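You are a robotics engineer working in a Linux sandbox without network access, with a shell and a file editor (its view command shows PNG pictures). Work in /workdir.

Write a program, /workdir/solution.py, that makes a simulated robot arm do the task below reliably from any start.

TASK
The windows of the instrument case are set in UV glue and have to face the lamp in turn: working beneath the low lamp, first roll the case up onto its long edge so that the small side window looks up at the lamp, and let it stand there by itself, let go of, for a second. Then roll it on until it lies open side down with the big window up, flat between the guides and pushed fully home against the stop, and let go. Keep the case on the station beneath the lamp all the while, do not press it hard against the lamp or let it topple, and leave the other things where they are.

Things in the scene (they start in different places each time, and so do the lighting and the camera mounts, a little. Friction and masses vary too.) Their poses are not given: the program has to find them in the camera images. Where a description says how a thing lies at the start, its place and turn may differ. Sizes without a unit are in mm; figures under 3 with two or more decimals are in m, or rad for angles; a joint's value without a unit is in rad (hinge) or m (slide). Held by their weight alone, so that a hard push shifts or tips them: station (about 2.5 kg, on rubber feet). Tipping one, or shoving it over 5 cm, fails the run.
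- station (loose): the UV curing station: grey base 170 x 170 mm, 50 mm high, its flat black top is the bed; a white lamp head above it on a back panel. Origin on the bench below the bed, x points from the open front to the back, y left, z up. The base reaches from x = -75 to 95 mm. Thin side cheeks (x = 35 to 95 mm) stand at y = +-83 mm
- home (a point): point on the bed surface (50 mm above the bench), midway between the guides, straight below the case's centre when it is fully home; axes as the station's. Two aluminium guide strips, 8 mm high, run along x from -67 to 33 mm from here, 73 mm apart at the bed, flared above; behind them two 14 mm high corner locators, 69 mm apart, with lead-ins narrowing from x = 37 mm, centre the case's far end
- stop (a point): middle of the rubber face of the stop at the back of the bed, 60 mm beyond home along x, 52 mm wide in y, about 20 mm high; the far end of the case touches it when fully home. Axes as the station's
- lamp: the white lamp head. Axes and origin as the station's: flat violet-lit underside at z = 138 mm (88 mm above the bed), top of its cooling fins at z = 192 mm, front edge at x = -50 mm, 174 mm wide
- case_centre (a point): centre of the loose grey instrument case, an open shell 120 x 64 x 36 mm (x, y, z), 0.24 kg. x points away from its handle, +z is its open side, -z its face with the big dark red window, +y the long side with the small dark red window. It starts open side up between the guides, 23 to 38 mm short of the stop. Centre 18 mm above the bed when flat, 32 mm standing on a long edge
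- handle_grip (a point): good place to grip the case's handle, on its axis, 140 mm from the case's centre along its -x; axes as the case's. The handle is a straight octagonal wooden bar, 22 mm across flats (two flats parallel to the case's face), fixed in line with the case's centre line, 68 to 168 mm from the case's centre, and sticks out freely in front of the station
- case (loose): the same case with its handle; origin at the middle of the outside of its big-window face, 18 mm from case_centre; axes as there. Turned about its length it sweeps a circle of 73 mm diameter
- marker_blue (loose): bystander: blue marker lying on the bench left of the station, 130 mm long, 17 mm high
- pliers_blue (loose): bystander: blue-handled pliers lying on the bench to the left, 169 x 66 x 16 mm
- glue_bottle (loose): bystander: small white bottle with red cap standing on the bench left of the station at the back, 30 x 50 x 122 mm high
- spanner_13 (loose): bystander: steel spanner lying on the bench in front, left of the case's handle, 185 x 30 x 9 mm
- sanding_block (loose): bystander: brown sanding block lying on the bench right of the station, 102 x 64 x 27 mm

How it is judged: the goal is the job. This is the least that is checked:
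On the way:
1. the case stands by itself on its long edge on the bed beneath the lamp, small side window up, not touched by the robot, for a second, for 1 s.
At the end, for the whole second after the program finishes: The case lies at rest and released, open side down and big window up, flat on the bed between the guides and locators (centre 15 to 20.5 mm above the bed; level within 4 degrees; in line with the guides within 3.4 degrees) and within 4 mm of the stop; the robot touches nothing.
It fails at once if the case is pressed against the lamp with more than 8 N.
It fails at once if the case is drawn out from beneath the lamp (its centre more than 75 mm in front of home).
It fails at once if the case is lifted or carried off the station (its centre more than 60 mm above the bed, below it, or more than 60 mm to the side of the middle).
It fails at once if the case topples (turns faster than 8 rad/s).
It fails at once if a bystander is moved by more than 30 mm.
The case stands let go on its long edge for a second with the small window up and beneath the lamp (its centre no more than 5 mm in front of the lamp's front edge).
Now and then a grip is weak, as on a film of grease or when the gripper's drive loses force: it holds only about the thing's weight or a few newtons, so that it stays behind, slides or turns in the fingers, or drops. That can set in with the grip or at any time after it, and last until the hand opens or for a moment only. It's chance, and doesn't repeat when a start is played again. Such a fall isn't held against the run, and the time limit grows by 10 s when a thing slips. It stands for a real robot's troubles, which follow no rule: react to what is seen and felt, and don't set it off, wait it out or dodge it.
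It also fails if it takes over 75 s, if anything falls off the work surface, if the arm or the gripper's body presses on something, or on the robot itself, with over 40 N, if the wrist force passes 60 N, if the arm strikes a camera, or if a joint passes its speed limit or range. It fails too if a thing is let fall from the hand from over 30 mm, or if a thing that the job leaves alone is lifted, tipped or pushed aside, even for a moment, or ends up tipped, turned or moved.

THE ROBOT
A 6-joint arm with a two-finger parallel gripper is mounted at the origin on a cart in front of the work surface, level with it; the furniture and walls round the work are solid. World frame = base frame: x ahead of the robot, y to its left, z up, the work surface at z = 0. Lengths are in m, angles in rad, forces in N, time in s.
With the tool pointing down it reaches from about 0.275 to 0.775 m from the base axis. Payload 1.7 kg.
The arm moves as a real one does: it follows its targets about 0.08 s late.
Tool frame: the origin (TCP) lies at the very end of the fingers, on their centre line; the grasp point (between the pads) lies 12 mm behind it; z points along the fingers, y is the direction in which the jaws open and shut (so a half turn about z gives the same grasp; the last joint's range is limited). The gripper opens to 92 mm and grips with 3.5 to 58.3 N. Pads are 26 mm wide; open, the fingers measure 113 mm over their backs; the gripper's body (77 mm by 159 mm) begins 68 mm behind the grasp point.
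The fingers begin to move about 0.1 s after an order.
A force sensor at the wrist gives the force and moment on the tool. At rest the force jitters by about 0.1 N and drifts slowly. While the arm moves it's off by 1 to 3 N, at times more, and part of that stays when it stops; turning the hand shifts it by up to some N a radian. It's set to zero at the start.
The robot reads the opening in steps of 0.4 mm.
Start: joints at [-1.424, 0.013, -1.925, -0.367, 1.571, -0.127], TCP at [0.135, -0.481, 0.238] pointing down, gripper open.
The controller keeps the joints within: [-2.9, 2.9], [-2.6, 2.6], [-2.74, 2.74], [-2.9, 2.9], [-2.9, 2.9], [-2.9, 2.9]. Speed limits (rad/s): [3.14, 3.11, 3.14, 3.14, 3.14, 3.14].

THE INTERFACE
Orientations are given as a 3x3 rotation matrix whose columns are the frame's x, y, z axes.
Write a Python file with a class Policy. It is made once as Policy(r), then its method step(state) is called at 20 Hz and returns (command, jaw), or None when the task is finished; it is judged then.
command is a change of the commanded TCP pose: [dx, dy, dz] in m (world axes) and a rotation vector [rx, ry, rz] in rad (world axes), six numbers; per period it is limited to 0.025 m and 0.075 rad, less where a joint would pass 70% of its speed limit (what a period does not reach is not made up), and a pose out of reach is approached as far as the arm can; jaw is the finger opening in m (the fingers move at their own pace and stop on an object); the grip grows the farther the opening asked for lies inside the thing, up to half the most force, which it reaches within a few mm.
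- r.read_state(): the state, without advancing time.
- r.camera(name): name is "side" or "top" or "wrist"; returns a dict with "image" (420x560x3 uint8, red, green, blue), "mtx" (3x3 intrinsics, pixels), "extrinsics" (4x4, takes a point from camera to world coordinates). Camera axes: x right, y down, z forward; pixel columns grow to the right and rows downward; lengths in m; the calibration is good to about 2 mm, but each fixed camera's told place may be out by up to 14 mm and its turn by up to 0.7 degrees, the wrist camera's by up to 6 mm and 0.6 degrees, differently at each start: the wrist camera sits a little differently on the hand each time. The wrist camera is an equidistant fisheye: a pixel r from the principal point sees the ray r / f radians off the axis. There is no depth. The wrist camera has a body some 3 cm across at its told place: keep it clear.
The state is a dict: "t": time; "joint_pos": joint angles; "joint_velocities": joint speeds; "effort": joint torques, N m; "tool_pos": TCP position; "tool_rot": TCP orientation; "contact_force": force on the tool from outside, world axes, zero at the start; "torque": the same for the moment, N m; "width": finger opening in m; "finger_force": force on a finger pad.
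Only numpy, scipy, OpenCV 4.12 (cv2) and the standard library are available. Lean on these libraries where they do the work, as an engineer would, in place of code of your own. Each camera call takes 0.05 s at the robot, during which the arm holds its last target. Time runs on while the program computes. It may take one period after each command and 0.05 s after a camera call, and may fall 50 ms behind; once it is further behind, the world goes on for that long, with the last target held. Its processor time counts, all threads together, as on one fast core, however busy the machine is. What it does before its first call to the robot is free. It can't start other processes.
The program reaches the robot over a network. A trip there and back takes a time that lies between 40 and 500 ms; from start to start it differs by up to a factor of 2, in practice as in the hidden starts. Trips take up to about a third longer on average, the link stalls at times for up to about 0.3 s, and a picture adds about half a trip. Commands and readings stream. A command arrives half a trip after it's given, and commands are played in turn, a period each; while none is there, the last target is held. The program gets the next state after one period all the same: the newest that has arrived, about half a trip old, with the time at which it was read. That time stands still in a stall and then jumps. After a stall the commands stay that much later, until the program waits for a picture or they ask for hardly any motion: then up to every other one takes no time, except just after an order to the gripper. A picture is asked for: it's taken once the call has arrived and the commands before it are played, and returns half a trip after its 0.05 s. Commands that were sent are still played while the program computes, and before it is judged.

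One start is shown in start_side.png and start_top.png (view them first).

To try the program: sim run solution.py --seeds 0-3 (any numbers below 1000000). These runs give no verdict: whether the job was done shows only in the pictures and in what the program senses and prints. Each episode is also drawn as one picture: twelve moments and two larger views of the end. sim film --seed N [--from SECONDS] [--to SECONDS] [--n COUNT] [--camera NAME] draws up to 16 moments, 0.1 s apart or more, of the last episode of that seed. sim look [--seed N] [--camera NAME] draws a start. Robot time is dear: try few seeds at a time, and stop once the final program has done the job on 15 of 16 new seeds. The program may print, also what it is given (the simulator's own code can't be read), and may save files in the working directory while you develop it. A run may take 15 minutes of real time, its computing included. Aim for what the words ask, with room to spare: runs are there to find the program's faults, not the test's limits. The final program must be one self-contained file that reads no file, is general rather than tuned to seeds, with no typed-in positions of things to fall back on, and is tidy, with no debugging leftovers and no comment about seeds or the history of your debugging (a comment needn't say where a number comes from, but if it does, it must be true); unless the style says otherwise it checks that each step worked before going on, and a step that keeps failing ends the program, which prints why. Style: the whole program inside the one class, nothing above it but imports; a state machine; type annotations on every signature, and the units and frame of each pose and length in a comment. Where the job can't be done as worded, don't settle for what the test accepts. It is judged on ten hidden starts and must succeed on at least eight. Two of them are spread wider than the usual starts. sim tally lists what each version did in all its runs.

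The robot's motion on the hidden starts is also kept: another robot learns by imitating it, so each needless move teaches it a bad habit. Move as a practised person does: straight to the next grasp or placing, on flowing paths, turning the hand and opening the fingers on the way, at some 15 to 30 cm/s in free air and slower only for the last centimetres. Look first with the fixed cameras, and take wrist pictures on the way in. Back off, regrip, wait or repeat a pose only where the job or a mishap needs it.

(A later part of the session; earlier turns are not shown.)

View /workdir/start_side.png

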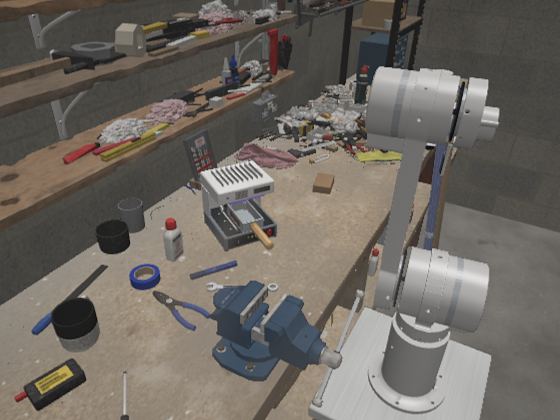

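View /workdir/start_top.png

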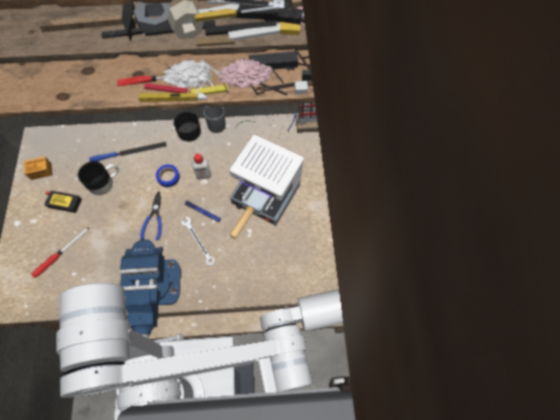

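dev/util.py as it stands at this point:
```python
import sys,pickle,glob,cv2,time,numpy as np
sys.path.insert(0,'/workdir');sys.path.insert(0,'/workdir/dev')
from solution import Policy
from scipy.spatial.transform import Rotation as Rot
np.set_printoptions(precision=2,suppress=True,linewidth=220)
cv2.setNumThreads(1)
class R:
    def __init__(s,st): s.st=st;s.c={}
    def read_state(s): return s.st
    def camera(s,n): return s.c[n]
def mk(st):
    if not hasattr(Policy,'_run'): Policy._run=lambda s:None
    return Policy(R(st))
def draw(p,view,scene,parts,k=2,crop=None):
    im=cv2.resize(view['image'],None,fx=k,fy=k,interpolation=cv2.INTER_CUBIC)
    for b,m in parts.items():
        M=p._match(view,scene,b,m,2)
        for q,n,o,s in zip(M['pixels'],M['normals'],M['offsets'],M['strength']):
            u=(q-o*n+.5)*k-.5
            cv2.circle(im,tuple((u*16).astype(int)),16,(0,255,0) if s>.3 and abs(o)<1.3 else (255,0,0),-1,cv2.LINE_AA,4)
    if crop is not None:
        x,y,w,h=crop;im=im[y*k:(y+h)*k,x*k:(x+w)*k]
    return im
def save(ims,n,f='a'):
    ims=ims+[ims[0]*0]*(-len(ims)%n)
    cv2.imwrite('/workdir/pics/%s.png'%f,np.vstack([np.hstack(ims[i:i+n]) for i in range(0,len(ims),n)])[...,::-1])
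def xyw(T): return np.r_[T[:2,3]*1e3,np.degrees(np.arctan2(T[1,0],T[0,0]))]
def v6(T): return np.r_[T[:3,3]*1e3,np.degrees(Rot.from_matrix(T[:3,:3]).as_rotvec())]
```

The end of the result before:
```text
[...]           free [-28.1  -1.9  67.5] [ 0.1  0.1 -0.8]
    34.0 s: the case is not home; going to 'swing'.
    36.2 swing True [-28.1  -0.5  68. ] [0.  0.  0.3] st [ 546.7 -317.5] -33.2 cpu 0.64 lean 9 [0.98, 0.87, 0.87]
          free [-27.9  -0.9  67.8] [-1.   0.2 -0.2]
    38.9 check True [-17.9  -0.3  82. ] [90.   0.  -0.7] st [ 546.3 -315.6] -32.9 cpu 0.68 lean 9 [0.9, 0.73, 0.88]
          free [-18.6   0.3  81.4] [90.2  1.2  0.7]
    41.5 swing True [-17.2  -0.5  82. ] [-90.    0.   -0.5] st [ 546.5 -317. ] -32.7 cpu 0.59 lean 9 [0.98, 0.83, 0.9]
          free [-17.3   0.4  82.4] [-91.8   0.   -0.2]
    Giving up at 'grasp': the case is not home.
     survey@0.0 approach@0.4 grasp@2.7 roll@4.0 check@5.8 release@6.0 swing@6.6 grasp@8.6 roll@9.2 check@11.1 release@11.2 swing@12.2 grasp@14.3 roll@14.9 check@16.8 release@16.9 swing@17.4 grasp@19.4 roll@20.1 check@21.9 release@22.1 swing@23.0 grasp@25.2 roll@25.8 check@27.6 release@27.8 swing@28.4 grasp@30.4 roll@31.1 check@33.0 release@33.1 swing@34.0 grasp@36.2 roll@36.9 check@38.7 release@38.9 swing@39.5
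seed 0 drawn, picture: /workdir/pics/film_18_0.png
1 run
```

```bash
cd /workdir; cat > dev/replay.py <<'E'
from util import *
def replay(f,idx=None):
    log,pics,looks=pickle.load(open(f,'rb'))
    for i,(nm,pre,c,st,S,C,M) in enumerate(looks):
        if idx is not None and i not in idx: continue
        p=mk(st);p.r.c={'wrist':c}
        for k,v in pre.items(): setattr(p,k,v)
        yield i,nm,p
if __name__=='__main__':
    f=sorted(glob.glob('/workdir/dev/%s/*.pkl'%sys.argv[1]))[int(sys.argv[2])];ims=[]
    for i,nm,p in replay(f,eval(sys.argv[3])):
        t=time.time();ok=p._look();c=p._case_coords();print(i,nm,ok,round(time.time()-t,2),c[:3]*1e3,np.degrees(c[3:]),p.dbg[3])
        ims.append(draw(p,*p.dbg[:3],2,(40,0,480,380)))
    save(ims,2)
E
OMP_NUM_THREADS=1 python3 dev/replay.py r1 -1 "range(4)"
python3 - <<'E'
import pickle,glob,numpy as np
np.set_printoptions(precision=2,suppress=True,linewidth=200)
log,_,_=pickle.load(open(sorted(glob.glob('/workdir/dev/r1/*.pkl'))[-1],'rb'))
for nm,s,T,j in log:
    if 3.4<s['t']<7 or 8.7<s['t']<12: print(nm,round(s['t'],2),(s['tool_pos']-T[:3,3])*1e3,s['contact_force'],s['torque'],round(j*1e3,1),round(s['width']*1e3,1),round(s['finger_force'],1))
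E
```

View /workdir/pics/a.png

```text
0 approach True 0.88 [-25.24   1.71  68.  ] [0.   0.   0.79] {'tool': 0.9910714285714286, 'station': 0.8780487804878049, 'case': 0.9629629629629629}
1 check True 0.68 [-13.45   0.11  82.  ] [90.    0.   -0.12] {'tool': 0.9636363636363636, 'station': 0.7122302158273381, 'case': 0.9705882352941176}
2 swing True 0.66 [-15.84  -1.99  82.  ] [-90.     0.    -0.62] {'tool': 0.9910714285714286, 'station': 0.7625, 'case': 0.9767441860465116}
3 check True 0.76 [-29.28  -2.72  68.  ] [ 0.    0.   -0.75] {'tool': 0.9819819819819819, 'station': 0.5882352941176471, 'case': 0.9887005649717514}
grasp 3.44 [ 4.92 19.56 15.16] [-1.16 -0.44  0.44] [ 0.45 -0.14 -0.02] 52.0 52.0 0.0
grasp 3.49 [ 4.3  17.24 12.98] [-0.54  0.46 -1.14] [ 0.45 -0.14 -0.02] 52.0 52.0 0.0
grasp 3.54 [ 3.21 14.3   9.97] [-0.21 -0.77 -2.19] [ 0.44 -0.14 -0.01] 52.0 52.0 0.0
grasp 3.59 [ 1.83 10.72  6.24] [-1.44 -0.09 -0.65] [ 0.46 -0.14 -0.02] 52.0 52.0 0.0
grasp 3.64 [0.61 7.07 2.64] [-1.86 -0.83 -2.11] [ 0.46 -0.14 -0.01] 10.0 52.0 0.0
grasp 3.69 [-0.06  4.29  0.06] [-1.15 -1.17 -0.55] [ 0.45 -0.14 -0.01] 10.0 52.0 0.0
grasp 3.74 [-0.42  2.52 -1.49] [-1.09 -0.87 -1.08] [ 0.46 -0.14 -0.01] 10.0 52.0 0.0
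grasp 3.79 [-0.41  1.66 -1.75] [-0.96 -0.68 -0.77] [ 0.46 -0.15 -0.02] 10.0 52.0 0.0
grasp 3.84 [-0.2   1.28 -1.37] [-0.68 -0.31 -0.37] [ 0.45 -0.14 -0.01] 10.0 48.9 0.0
grasp 3.89 [-0.14  1.1  -1.21] [-0.82 -0.31 -0.58] [ 0.45 -0.14 -0.02] 10.0 39.3 0.0
grasp 3.94 [-0.12  1.02 -1.13] [-1.05 -0.13 -0.71] [ 0.46 -0.14 -0.01] 10.0 27.3 0.0
roll 3.99 [-0.21  0.51 -0.88] [-2.45  1.43  0.99] [ 0.46  0.1  -0.27] 10.0 21.9 29.1
roll 4.04 [-0.31  0.35 -1.28] [-1.56  1.12 -0.22] [ 0.67  0.   -0.09] 10.0 21.9 29.1
roll 4.09 [-0.43  0.25 -1.97] [-0.87  0.62 -1.11] [ 0.71 -0.07  0.02] 10.0 21.9 29.1
roll 4.14 [-0.53  0.11 -2.86] [-1.52  0.12 -1.53] [ 0.67  0.01 -0.1 ] 10.0 21.9 29.1
roll 4.19 [-0.34 -0.11 -3.76] [-0.86 -0.59 -2.24] [ 0.73 -0.03 -0.11] 10.0 21.9 29.1
roll 4.24 [ 0.04 -0.37 -4.32] [-0.36 -0.52 -2.39] [ 0.85 -0.05  0.  ] 10.0 21.9 29.1
roll 4.29 [-0.   -0.64 -4.66] [-0.95 -0.09 -2.63] [ 0.81 -0.04 -0.01] 10.0 21.9 29.1
roll 4.34 [-0.23 -0.76 -4.93] [-1.28 -0.53 -3.39] [ 0.8  -0.02 -0.01] 10.0 21.9 29.1
roll 4.39 [-0.55 -0.87 -5.03] [-1.7   0.67 -2.96] [ 0.79 -0.   -0.02] 10.0 21.9 29.1
roll 4.44 [-0.76 -1.02 -4.88] [-0.81 -0.22 -2.74] [ 0.77  0.01 -0.01] 10.0 21.9 29.1
roll 4.49 [-0.95 -1.17 -4.51] [-0.6   0.73 -2.95] [ 0.72  0.01 -0.02] 10.0 21.9 29.1
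roll 4.54 [-1.07 -1.32 -4.07] [ 0.01  0.9  -3.12] [ 0.69  0.04 -0.01] 10.0 21.9 29.1
roll 4.59 [-1.17 -1.49 -3.68] [-0.19 -0.18 -3.4 ] [ 0.66  0.07 -0.02] 10.0 21.9 29.1
roll 4.64 [-1.28 -1.61 -3.37] [ 0.26  0.15 -2.65] [ 0.61  0.1  -0.01] 10.0 21.9 29.1
roll 4.69 [-1.4  -1.8  -3.14] [-1.46 -1.42 -1.97] [ 0.58  0.11 -0.01] 10.0 21.9 29.1
roll 4.74 [-1.5  -1.9  -2.94] [-0.42 -0.97 -1.86] [ 0.53  0.14 -0.01] 10.0 21.9 29.1
roll 4.79 [-1.62 -2.05 -2.68] [-1.05 -0.41 -2.81] [ 0.5   0.18 -0.01] 10.0 21.9 29.1
roll 4.84 [-1.54 -2.22 -2.15] [-0.95 -0.52 -2.64] [ 0.46  0.22 -0.  ] 10.0 21.9 29.1
roll 4.89 [-1.2  -2.62 -1.13] [-0.36 -0.56 -1.24] [0.38 0.23 0.01] 10.0 21.9 29.1
roll 4.94 [-1.05 -2.9  -0.38] [ 0.4   0.1  -1.07] [ 0.32  0.28 -0.  ] 10.0 21.9 29.1
roll 4.99 [-1.1  -3.02  0.05] [ 0.58 -0.13 -1.96] [0.28 0.32 0.  ] 10.0 21.9 29.1
roll 5.04 [-1.12 -3.06  0.46] [-0.9  -0.65 -2.81] [0.23 0.34 0.01] 10.0 21.9 29.1
roll 5.09 [-1.16 -3.16  0.88] [-1.43  0.03 -3.36] [0.17 0.38 0.01] 10.0 21.9 29.1
roll 5.14 [-1.17 -3.19  1.26] [-2.84 -0.96 -4.5 ] [ 0.1   0.41 -0.  ] 10.0 21.9 29.1
roll 5.19 [-1.25 -3.2   1.55] [-1.3  -1.91 -2.36] [0.04 0.43 0.01] 10.0 21.9 29.1
roll 5.24 [-1.63 -2.82  1.43] [-0.1  -1.59 -1.36] [-0.    0.46  0.  ] 10.0 21.9 29.1
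roll 5.29 [-2.18 -2.24  1.26] [-0.21 -0.93 -2.97] [-0.03  0.55  0.01] 10.0 21.9 29.1
roll 5.34 [-2.33 -1.96  2.1 ] [-0.94  0.12 -2.18] [-0.06  0.57  0.03] 10.0 21.9 29.1
roll 5.39 [-2.   -2.14  3.64] [-1.4   0.87 -2.64] [-0.13  0.55  0.01] 10.0 21.9 29.1
roll 5.44 [-1.59 -2.37  4.97] [-1.04 -0.21 -1.37] [-0.18  0.58  0.  ] 10.0 21.9 29.1
roll 5.49 [-1.31 -2.5   5.8 ] [-1.18 -0.75 -1.04] [-0.22  0.6   0.01] 10.0 21.9 29.1
roll 5.54 [-1.17 -2.47  6.15] [-0.86  0.08 -0.85] [-0.25  0.63  0.01] 10.0 21.9 29.1
roll 5.59 [-1.06 -2.3   6.15] [-1.67  0.55 -1.19] [-0.28  0.67  0.01] 10.0 21.9 29.1
roll 5.64 [-0.94 -2.18  5.97] [-1.77 -0.19 -1.92] [-0.31  0.68  0.02] 10.0 21.9 29.1
roll 5.69 [-0.8  -2.05  5.58] [-0.39 -0.03 -0.77] [-0.34  0.7   0.01] 10.0 21.9 29.1
roll 5.74 [-0.64 -1.95  5.05] [-0.31 -0.77 -1.03] [-0.35  0.7   0.01] 10.0 21.9 29.1
roll 5.79 [-0.45 -1.88  4.35] [-0.57 -0.97 -1.46] [-0.37  0.72  0.01] 10.0 21.9 29.1
release 5.84 [-0.28 -1.82  3.66] [-0.43 -0.55 -2.48] [-0.38  0.73  0.01] 21.5 21.9 29.1
release 6.22 [-0.   -0.55  1.12] [-0.73 -0.28 -1.8 ] [-0.39  0.73  0.02] 22.5 21.9 29.1
release 6.27 [ 0.01 -0.55  1.01] [-0.84 -0.18 -1.92] [-0.41  0.73  0.02] 23.5 21.9 29.1
release 6.32 [-0.01 -0.52  0.85] [-0.79 -0.12 -1.81] [-0.39  0.71  0.01] 24.5 21.9 29.1
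release 6.37 [-0.   -0.49  0.78] [-0.72 -0.05 -1.93] [-0.4   0.72  0.01] 52.0 21.9 29.1
release 6.42 [ 0.09 -0.48  0.83] [-1.38  0.43 -0.84] [-0.35  0.5   0.08] 52.0 22.3 1.0
release 6.47 [ 0.18 -0.54  0.91] [-1.08  0.04 -0.68] [-0.37  0.46  0.04] 52.0 22.7 0.3
release 6.52 [ 0.22 -0.61  0.94] [-0.93 -0.08 -0.75] [-0.39  0.44  0.03] 52.0 23.9 0.3
swing 6.57 [ 0.32 -0.62  1.09] [-0.87 -0.17  0.08] [-0.32  0.34  0.02] 52.0 27.3 0.0
swing 6.62 [ 0.4  -0.57  1.22] [-0.71  0.17  0.22] [-0.32  0.35  0.02] 52.0 37.0 0.0
swing 6.67 [ 0.47 -0.46  1.37] [-0.62 -0.02  0.2 ] [-0.32  0.34  0.02] 52.0 46.6 0.0
swing 6.72 [ 0.54 -0.29  1.56] [-0.31 -0.03  0.64] [-0.3   0.32  0.  ] 52.0 50.0 0.0
swing 6.77 [ 0.12 -0.91  1.34] [-1.16 -0.23 -0.56] [-0.34  0.38  0.02] 52.0 51.2 0.0
swing 6.82 [ 0.27 -2.07  1.77] [-0.74 -0.72  0.01] [-0.33  0.34  0.02] 52.0 51.6 0.0
swing 6.87 [ 0.45 -2.39  1.84] [-0.58 -0.23  1.18] [-0.31  0.34  0.01] 52.0 52.0 0.0
swing 6.92 [ 0.3  -1.86  1.16] [-1.8   0.02  1.05] [-0.31  0.32 -0.  ] 52.0 52.0 0.0
swing 6.97 [ 0.05 -1.18  0.25] [-0.86 -0.23  0.24] [-0.3   0.34  0.01] 52.0 52.0 0.0
grasp 8.8 [1.72 0.94 0.27] [-0.75 -0.28 -0.51] [ 0.45 -0.15 -0.02] 52.0 52.0 0.0
grasp 8.85 [2.48 1.55 0.29] [-0.94 -0.11 -0.61] [ 0.45 -0.15 -0.02] 52.0 52.0 0.0
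grasp 8.9 [2.49 1.55 0.3 ] [-0.93 -0.32 -0.51] [ 0.45 -0.14 -0.01] 10.0 52.0 0.0
grasp 8.95 [2.51 1.52 0.34] [-0.97 -0.32 -0.39] [ 0.45 -0.14 -0.01] 10.0 52.0 0.0
grasp 9.0 [2.36 1.57 0.33] [-0.83 -0.43 -0.19] [ 0.45 -0.15 -0.02] 10.0 52.0 0.0
grasp 9.05 [1.99 1.5  0.28] [-1.21 -0.63 -0.3 ] [ 0.44 -0.14 -0.03] 10.0 52.0 0.0
grasp 9.1 [1.51 1.42 0.1 ] [-1.24 -0.45 -0.45] [ 0.44 -0.13 -0.02] 10.0 48.9 0.0
grasp 9.15 [ 1.15  1.27 -0.04] [-0.81 -0.36 -0.37] [ 0.46 -0.15 -0.02] 10.0 39.3 0.0
grasp 9.2 [ 0.89  1.01 -0.06] [-0.86 -0.59 -0.55] [ 0.45 -0.15 -0.01] 10.0 27.3 0.0
roll 9.25 [0.73 0.5  0.15] [-1.18  1.46  1.14] [ 0.53 -0.07 -0.05] 10.0 21.9 29.1
roll 9.3 [ 0.7   0.23 -0.18] [-0.27  1.42  0.39] [ 0.66 -0.2   0.11] 10.0 21.9 29.1
roll 9.35 [ 0.63 -0.07 -0.71] [0.48 1.07 0.5 ] [ 0.6  -0.29  0.19] 10.0 21.9 29.1
roll 9.4 [ 0.55 -0.39 -1.54] [-1.02  1.95  2.7 ] [ 0.37 -0.12  0.01] 10.0 21.9 29.1
roll 9.45 [ 0.51 -0.77 -2.36] [-0.01  0.24  2.66] [ 0.01 -0.2   0.12] 10.0 21.9 29.1
roll 9.5 [ 0.49 -1.18 -2.93] [ 0.34 -2.06  0.99] [-0.12 -0.31  0.22] 10.0 21.9 29.1
roll 9.55 [ 0.24 -1.55 -3.34] [ 0.28 -1.9  -0.44] [ 0.06 -0.2   0.08] 10.0 21.9 29.1
roll 9.6 [-0.13 -1.75 -3.66] [ 0.47 -1.97  0.42] [ 0.23 -0.17 -0.05] 10.0 21.9 29.1
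roll 9.65 [-0.45 -1.87 -3.74] [ 0.09 -1.83 -0.98] [ 0.31 -0.15 -0.09] 10.0 21.9 29.1
roll 9.7 [-0.67 -1.99 -3.52] [-0.6  -0.58 -1.74] [ 0.4  -0.09 -0.09] 10.0 21.9 29.1
roll 9.75 [-0.82 -2.09 -3.09] [-0.79 -1.02 -1.82] [ 0.5  -0.04 -0.07] 10.0 21.9 29.1
roll 9.8 [-0.87 -2.19 -2.56] [-0.92 -0.2  -1.73] [ 0.57 -0.   -0.04] 10.0 21.9 29.1
roll 9.85 [-0.93 -2.29 -2.05] [-0.96 -0.2  -1.65] [ 0.61  0.04 -0.02] 10.0 21.9 29.1
roll 9.9 [-0.99 -2.41 -1.62] [-1.76  0.44 -2.82] [ 0.6   0.08 -0.01] 10.0 21.9 29.1
roll 9.95 [-1.05 -2.54 -1.23] [-1.23  0.45 -2.89] [ 0.56  0.1  -0.01] 10.0 21.9 29.1
roll 10.0 [-1.05 -2.66 -0.84] [-0.82  1.17 -2.96] [0.52 0.13 0.  ] 10.0 21.9 29.1
roll 10.05 [-1.1  -2.75 -0.49] [-0.86  1.25 -2.72] [ 0.49  0.17 -0.01] 10.0 21.9 29.1
roll 10.1 [-1.13 -2.85 -0.05] [ 0.17  0.03 -2.33] [ 0.43  0.2  -0.01] 10.0 21.9 29.1
roll 10.15 [-1.13 -2.94  0.42] [-0.61  1.36 -3.16] [0.38 0.22 0.  ] 10.0 21.9 29.1
roll 10.2 [-1.11 -3.02  0.9 ] [-1.13  0.92 -2.78] [ 0.32  0.27 -0.  ] 10.0 21.9 29.1
roll 10.25 [-1.07 -3.05  1.36] [-2.37  0.51 -2.28] [0.28 0.32 0.  ] 10.0 21.9 29.1
roll 10.3 [-0.78 -3.31  2.25] [-0.63 -0.63 -1.69] [ 0.22  0.34 -0.  ] 10.0 21.9 29.1
roll 10.35 [-0.4  -3.6   3.14] [-0.63 -1.36 -2.46] [ 0.14  0.34 -0.  ] 10.0 21.9 29.1
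roll 10.4 [-0.38 -3.6   3.43] [-1.44  0.53 -1.47] [0.11 0.4  0.  ] 10.0 21.9 29.1
roll 10.45 [-0.45 -3.51  3.6 ] [-1.14  0.82 -2.99] [0.08 0.47 0.01] 10.0 21.9 29.1
roll 10.5 [-0.34 -3.6   4.43] [-0.47 -0.6  -1.18] [0.01 0.5  0.01] 10.0 21.9 29.1
roll 10.55 [-0.02 -3.83  5.68] [-0.11 -0.55 -1.05] [-0.05  0.49  0.01] 10.0 21.9 29.1
roll 10.6 [ 0.03 -3.73  6.43] [ 0.06 -1.02 -1.38] [-0.11  0.48 -0.  ] 10.0 21.9 29.1
roll 10.65 [-0.47 -3.13  6.36] [ 0.02 -1.28 -0.77] [-0.13  0.55  0.01] 10.0 21.9 29.1
roll 10.7 [-1.03 -2.32  5.98] [ 0.5  -0.95 -0.46] [-0.16  0.61  0.03] 10.0 21.9 29.1
roll 10.75 [-1.31 -1.82  5.81] [-0.93 -1.48 -0.78] [-0.21  0.62  0.02] 10.0 21.9 29.1
roll 10.8 [-1.27 -1.58  5.84] [-2.04 -1.75 -1.42] [-0.25  0.63  0.01] 10.0 21.9 29.1
roll 10.85 [-1.24 -1.46  5.75] [-1.38 -1.26 -2.57] [-0.28  0.64  0.02] 10.0 21.9 29.1
roll 10.9 [-1.18 -1.27  5.41] [ 0.1  -0.95 -2.1 ] [-0.31  0.66  0.01] 10.0 21.9 29.1
roll 10.95 [-1.17 -1.07  4.85] [ 0.17 -0.92 -2.13] [-0.34  0.68  0.01] 10.0 21.9 29.1
roll 11.0 [-1.21 -0.82  4.04] [-0.51 -0.47 -2.46] [-0.36  0.7   0.02] 10.0 21.9 29.1
roll 11.05 [-1.24 -0.52  3.04] [ 0.44  0.08 -1.91] [-0.37  0.72  0.01] 10.0 21.9 29.1
release 11.1 [-1.3  -0.31  2.03] [-0.82 -0.98 -2.46] [-0.39  0.72  0.01] 21.5 21.9 29.1
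release 11.45 [-0.23 -0.35  0.9 ] [-1.18 -0.04 -1.77] [-0.38  0.67  0.05] 22.5 21.9 29.1
release 11.5 [-0.19 -0.37  0.82] [-1.18  0.07 -1.82] [-0.37  0.64  0.06] 23.5 21.9 29.1
release 11.55 [-0.17 -0.42  0.74] [-1.13  0.23 -1.36] [-0.36  0.62  0.09] 24.5 21.9 29.1
release 11.6 [-0.11 -0.46  0.72] [-1.29  0.25 -1.26] [-0.35  0.6   0.09] 52.0 21.9 29.1
release 11.65 [-0.06 -0.47  0.72] [-1.37  0.12 -0.45] [-0.36  0.49  0.07] 52.0 22.3 0.3
release 11.7 [ 0.02 -0.53  0.78] [-1.1  -0.13 -0.73] [-0.39  0.45  0.03] 52.0 22.7 0.3
release 11.75 [ 0.09 -0.61  0.85] [-0.71 -0.49  0.3 ] [-0.33  0.33  0.01] 52.0 23.9 0.0
release 11.8 [ 0.21 -0.7   0.96] [-0.81 -0.01  0.23] [-0.33  0.34  0.02] 52.0 27.3 0.0
release 11.85 [ 0.23 -0.73  0.99] [-0.89 -0.11  0.19] [-0.33  0.35  0.02] 52.0 37.0 0.0
release 11.9 [ 0.22 -0.74  0.96] [-0.77 -0.03  0.05] [-0.33  0.35  0.02] 52.0 46.6 0.0
release 11.95 [ 0.24 -0.74  1.  ] [-0.77 -0.04 -0.  ] [-0.33  0.34  0.02] 52.0 50.0 0.0
```

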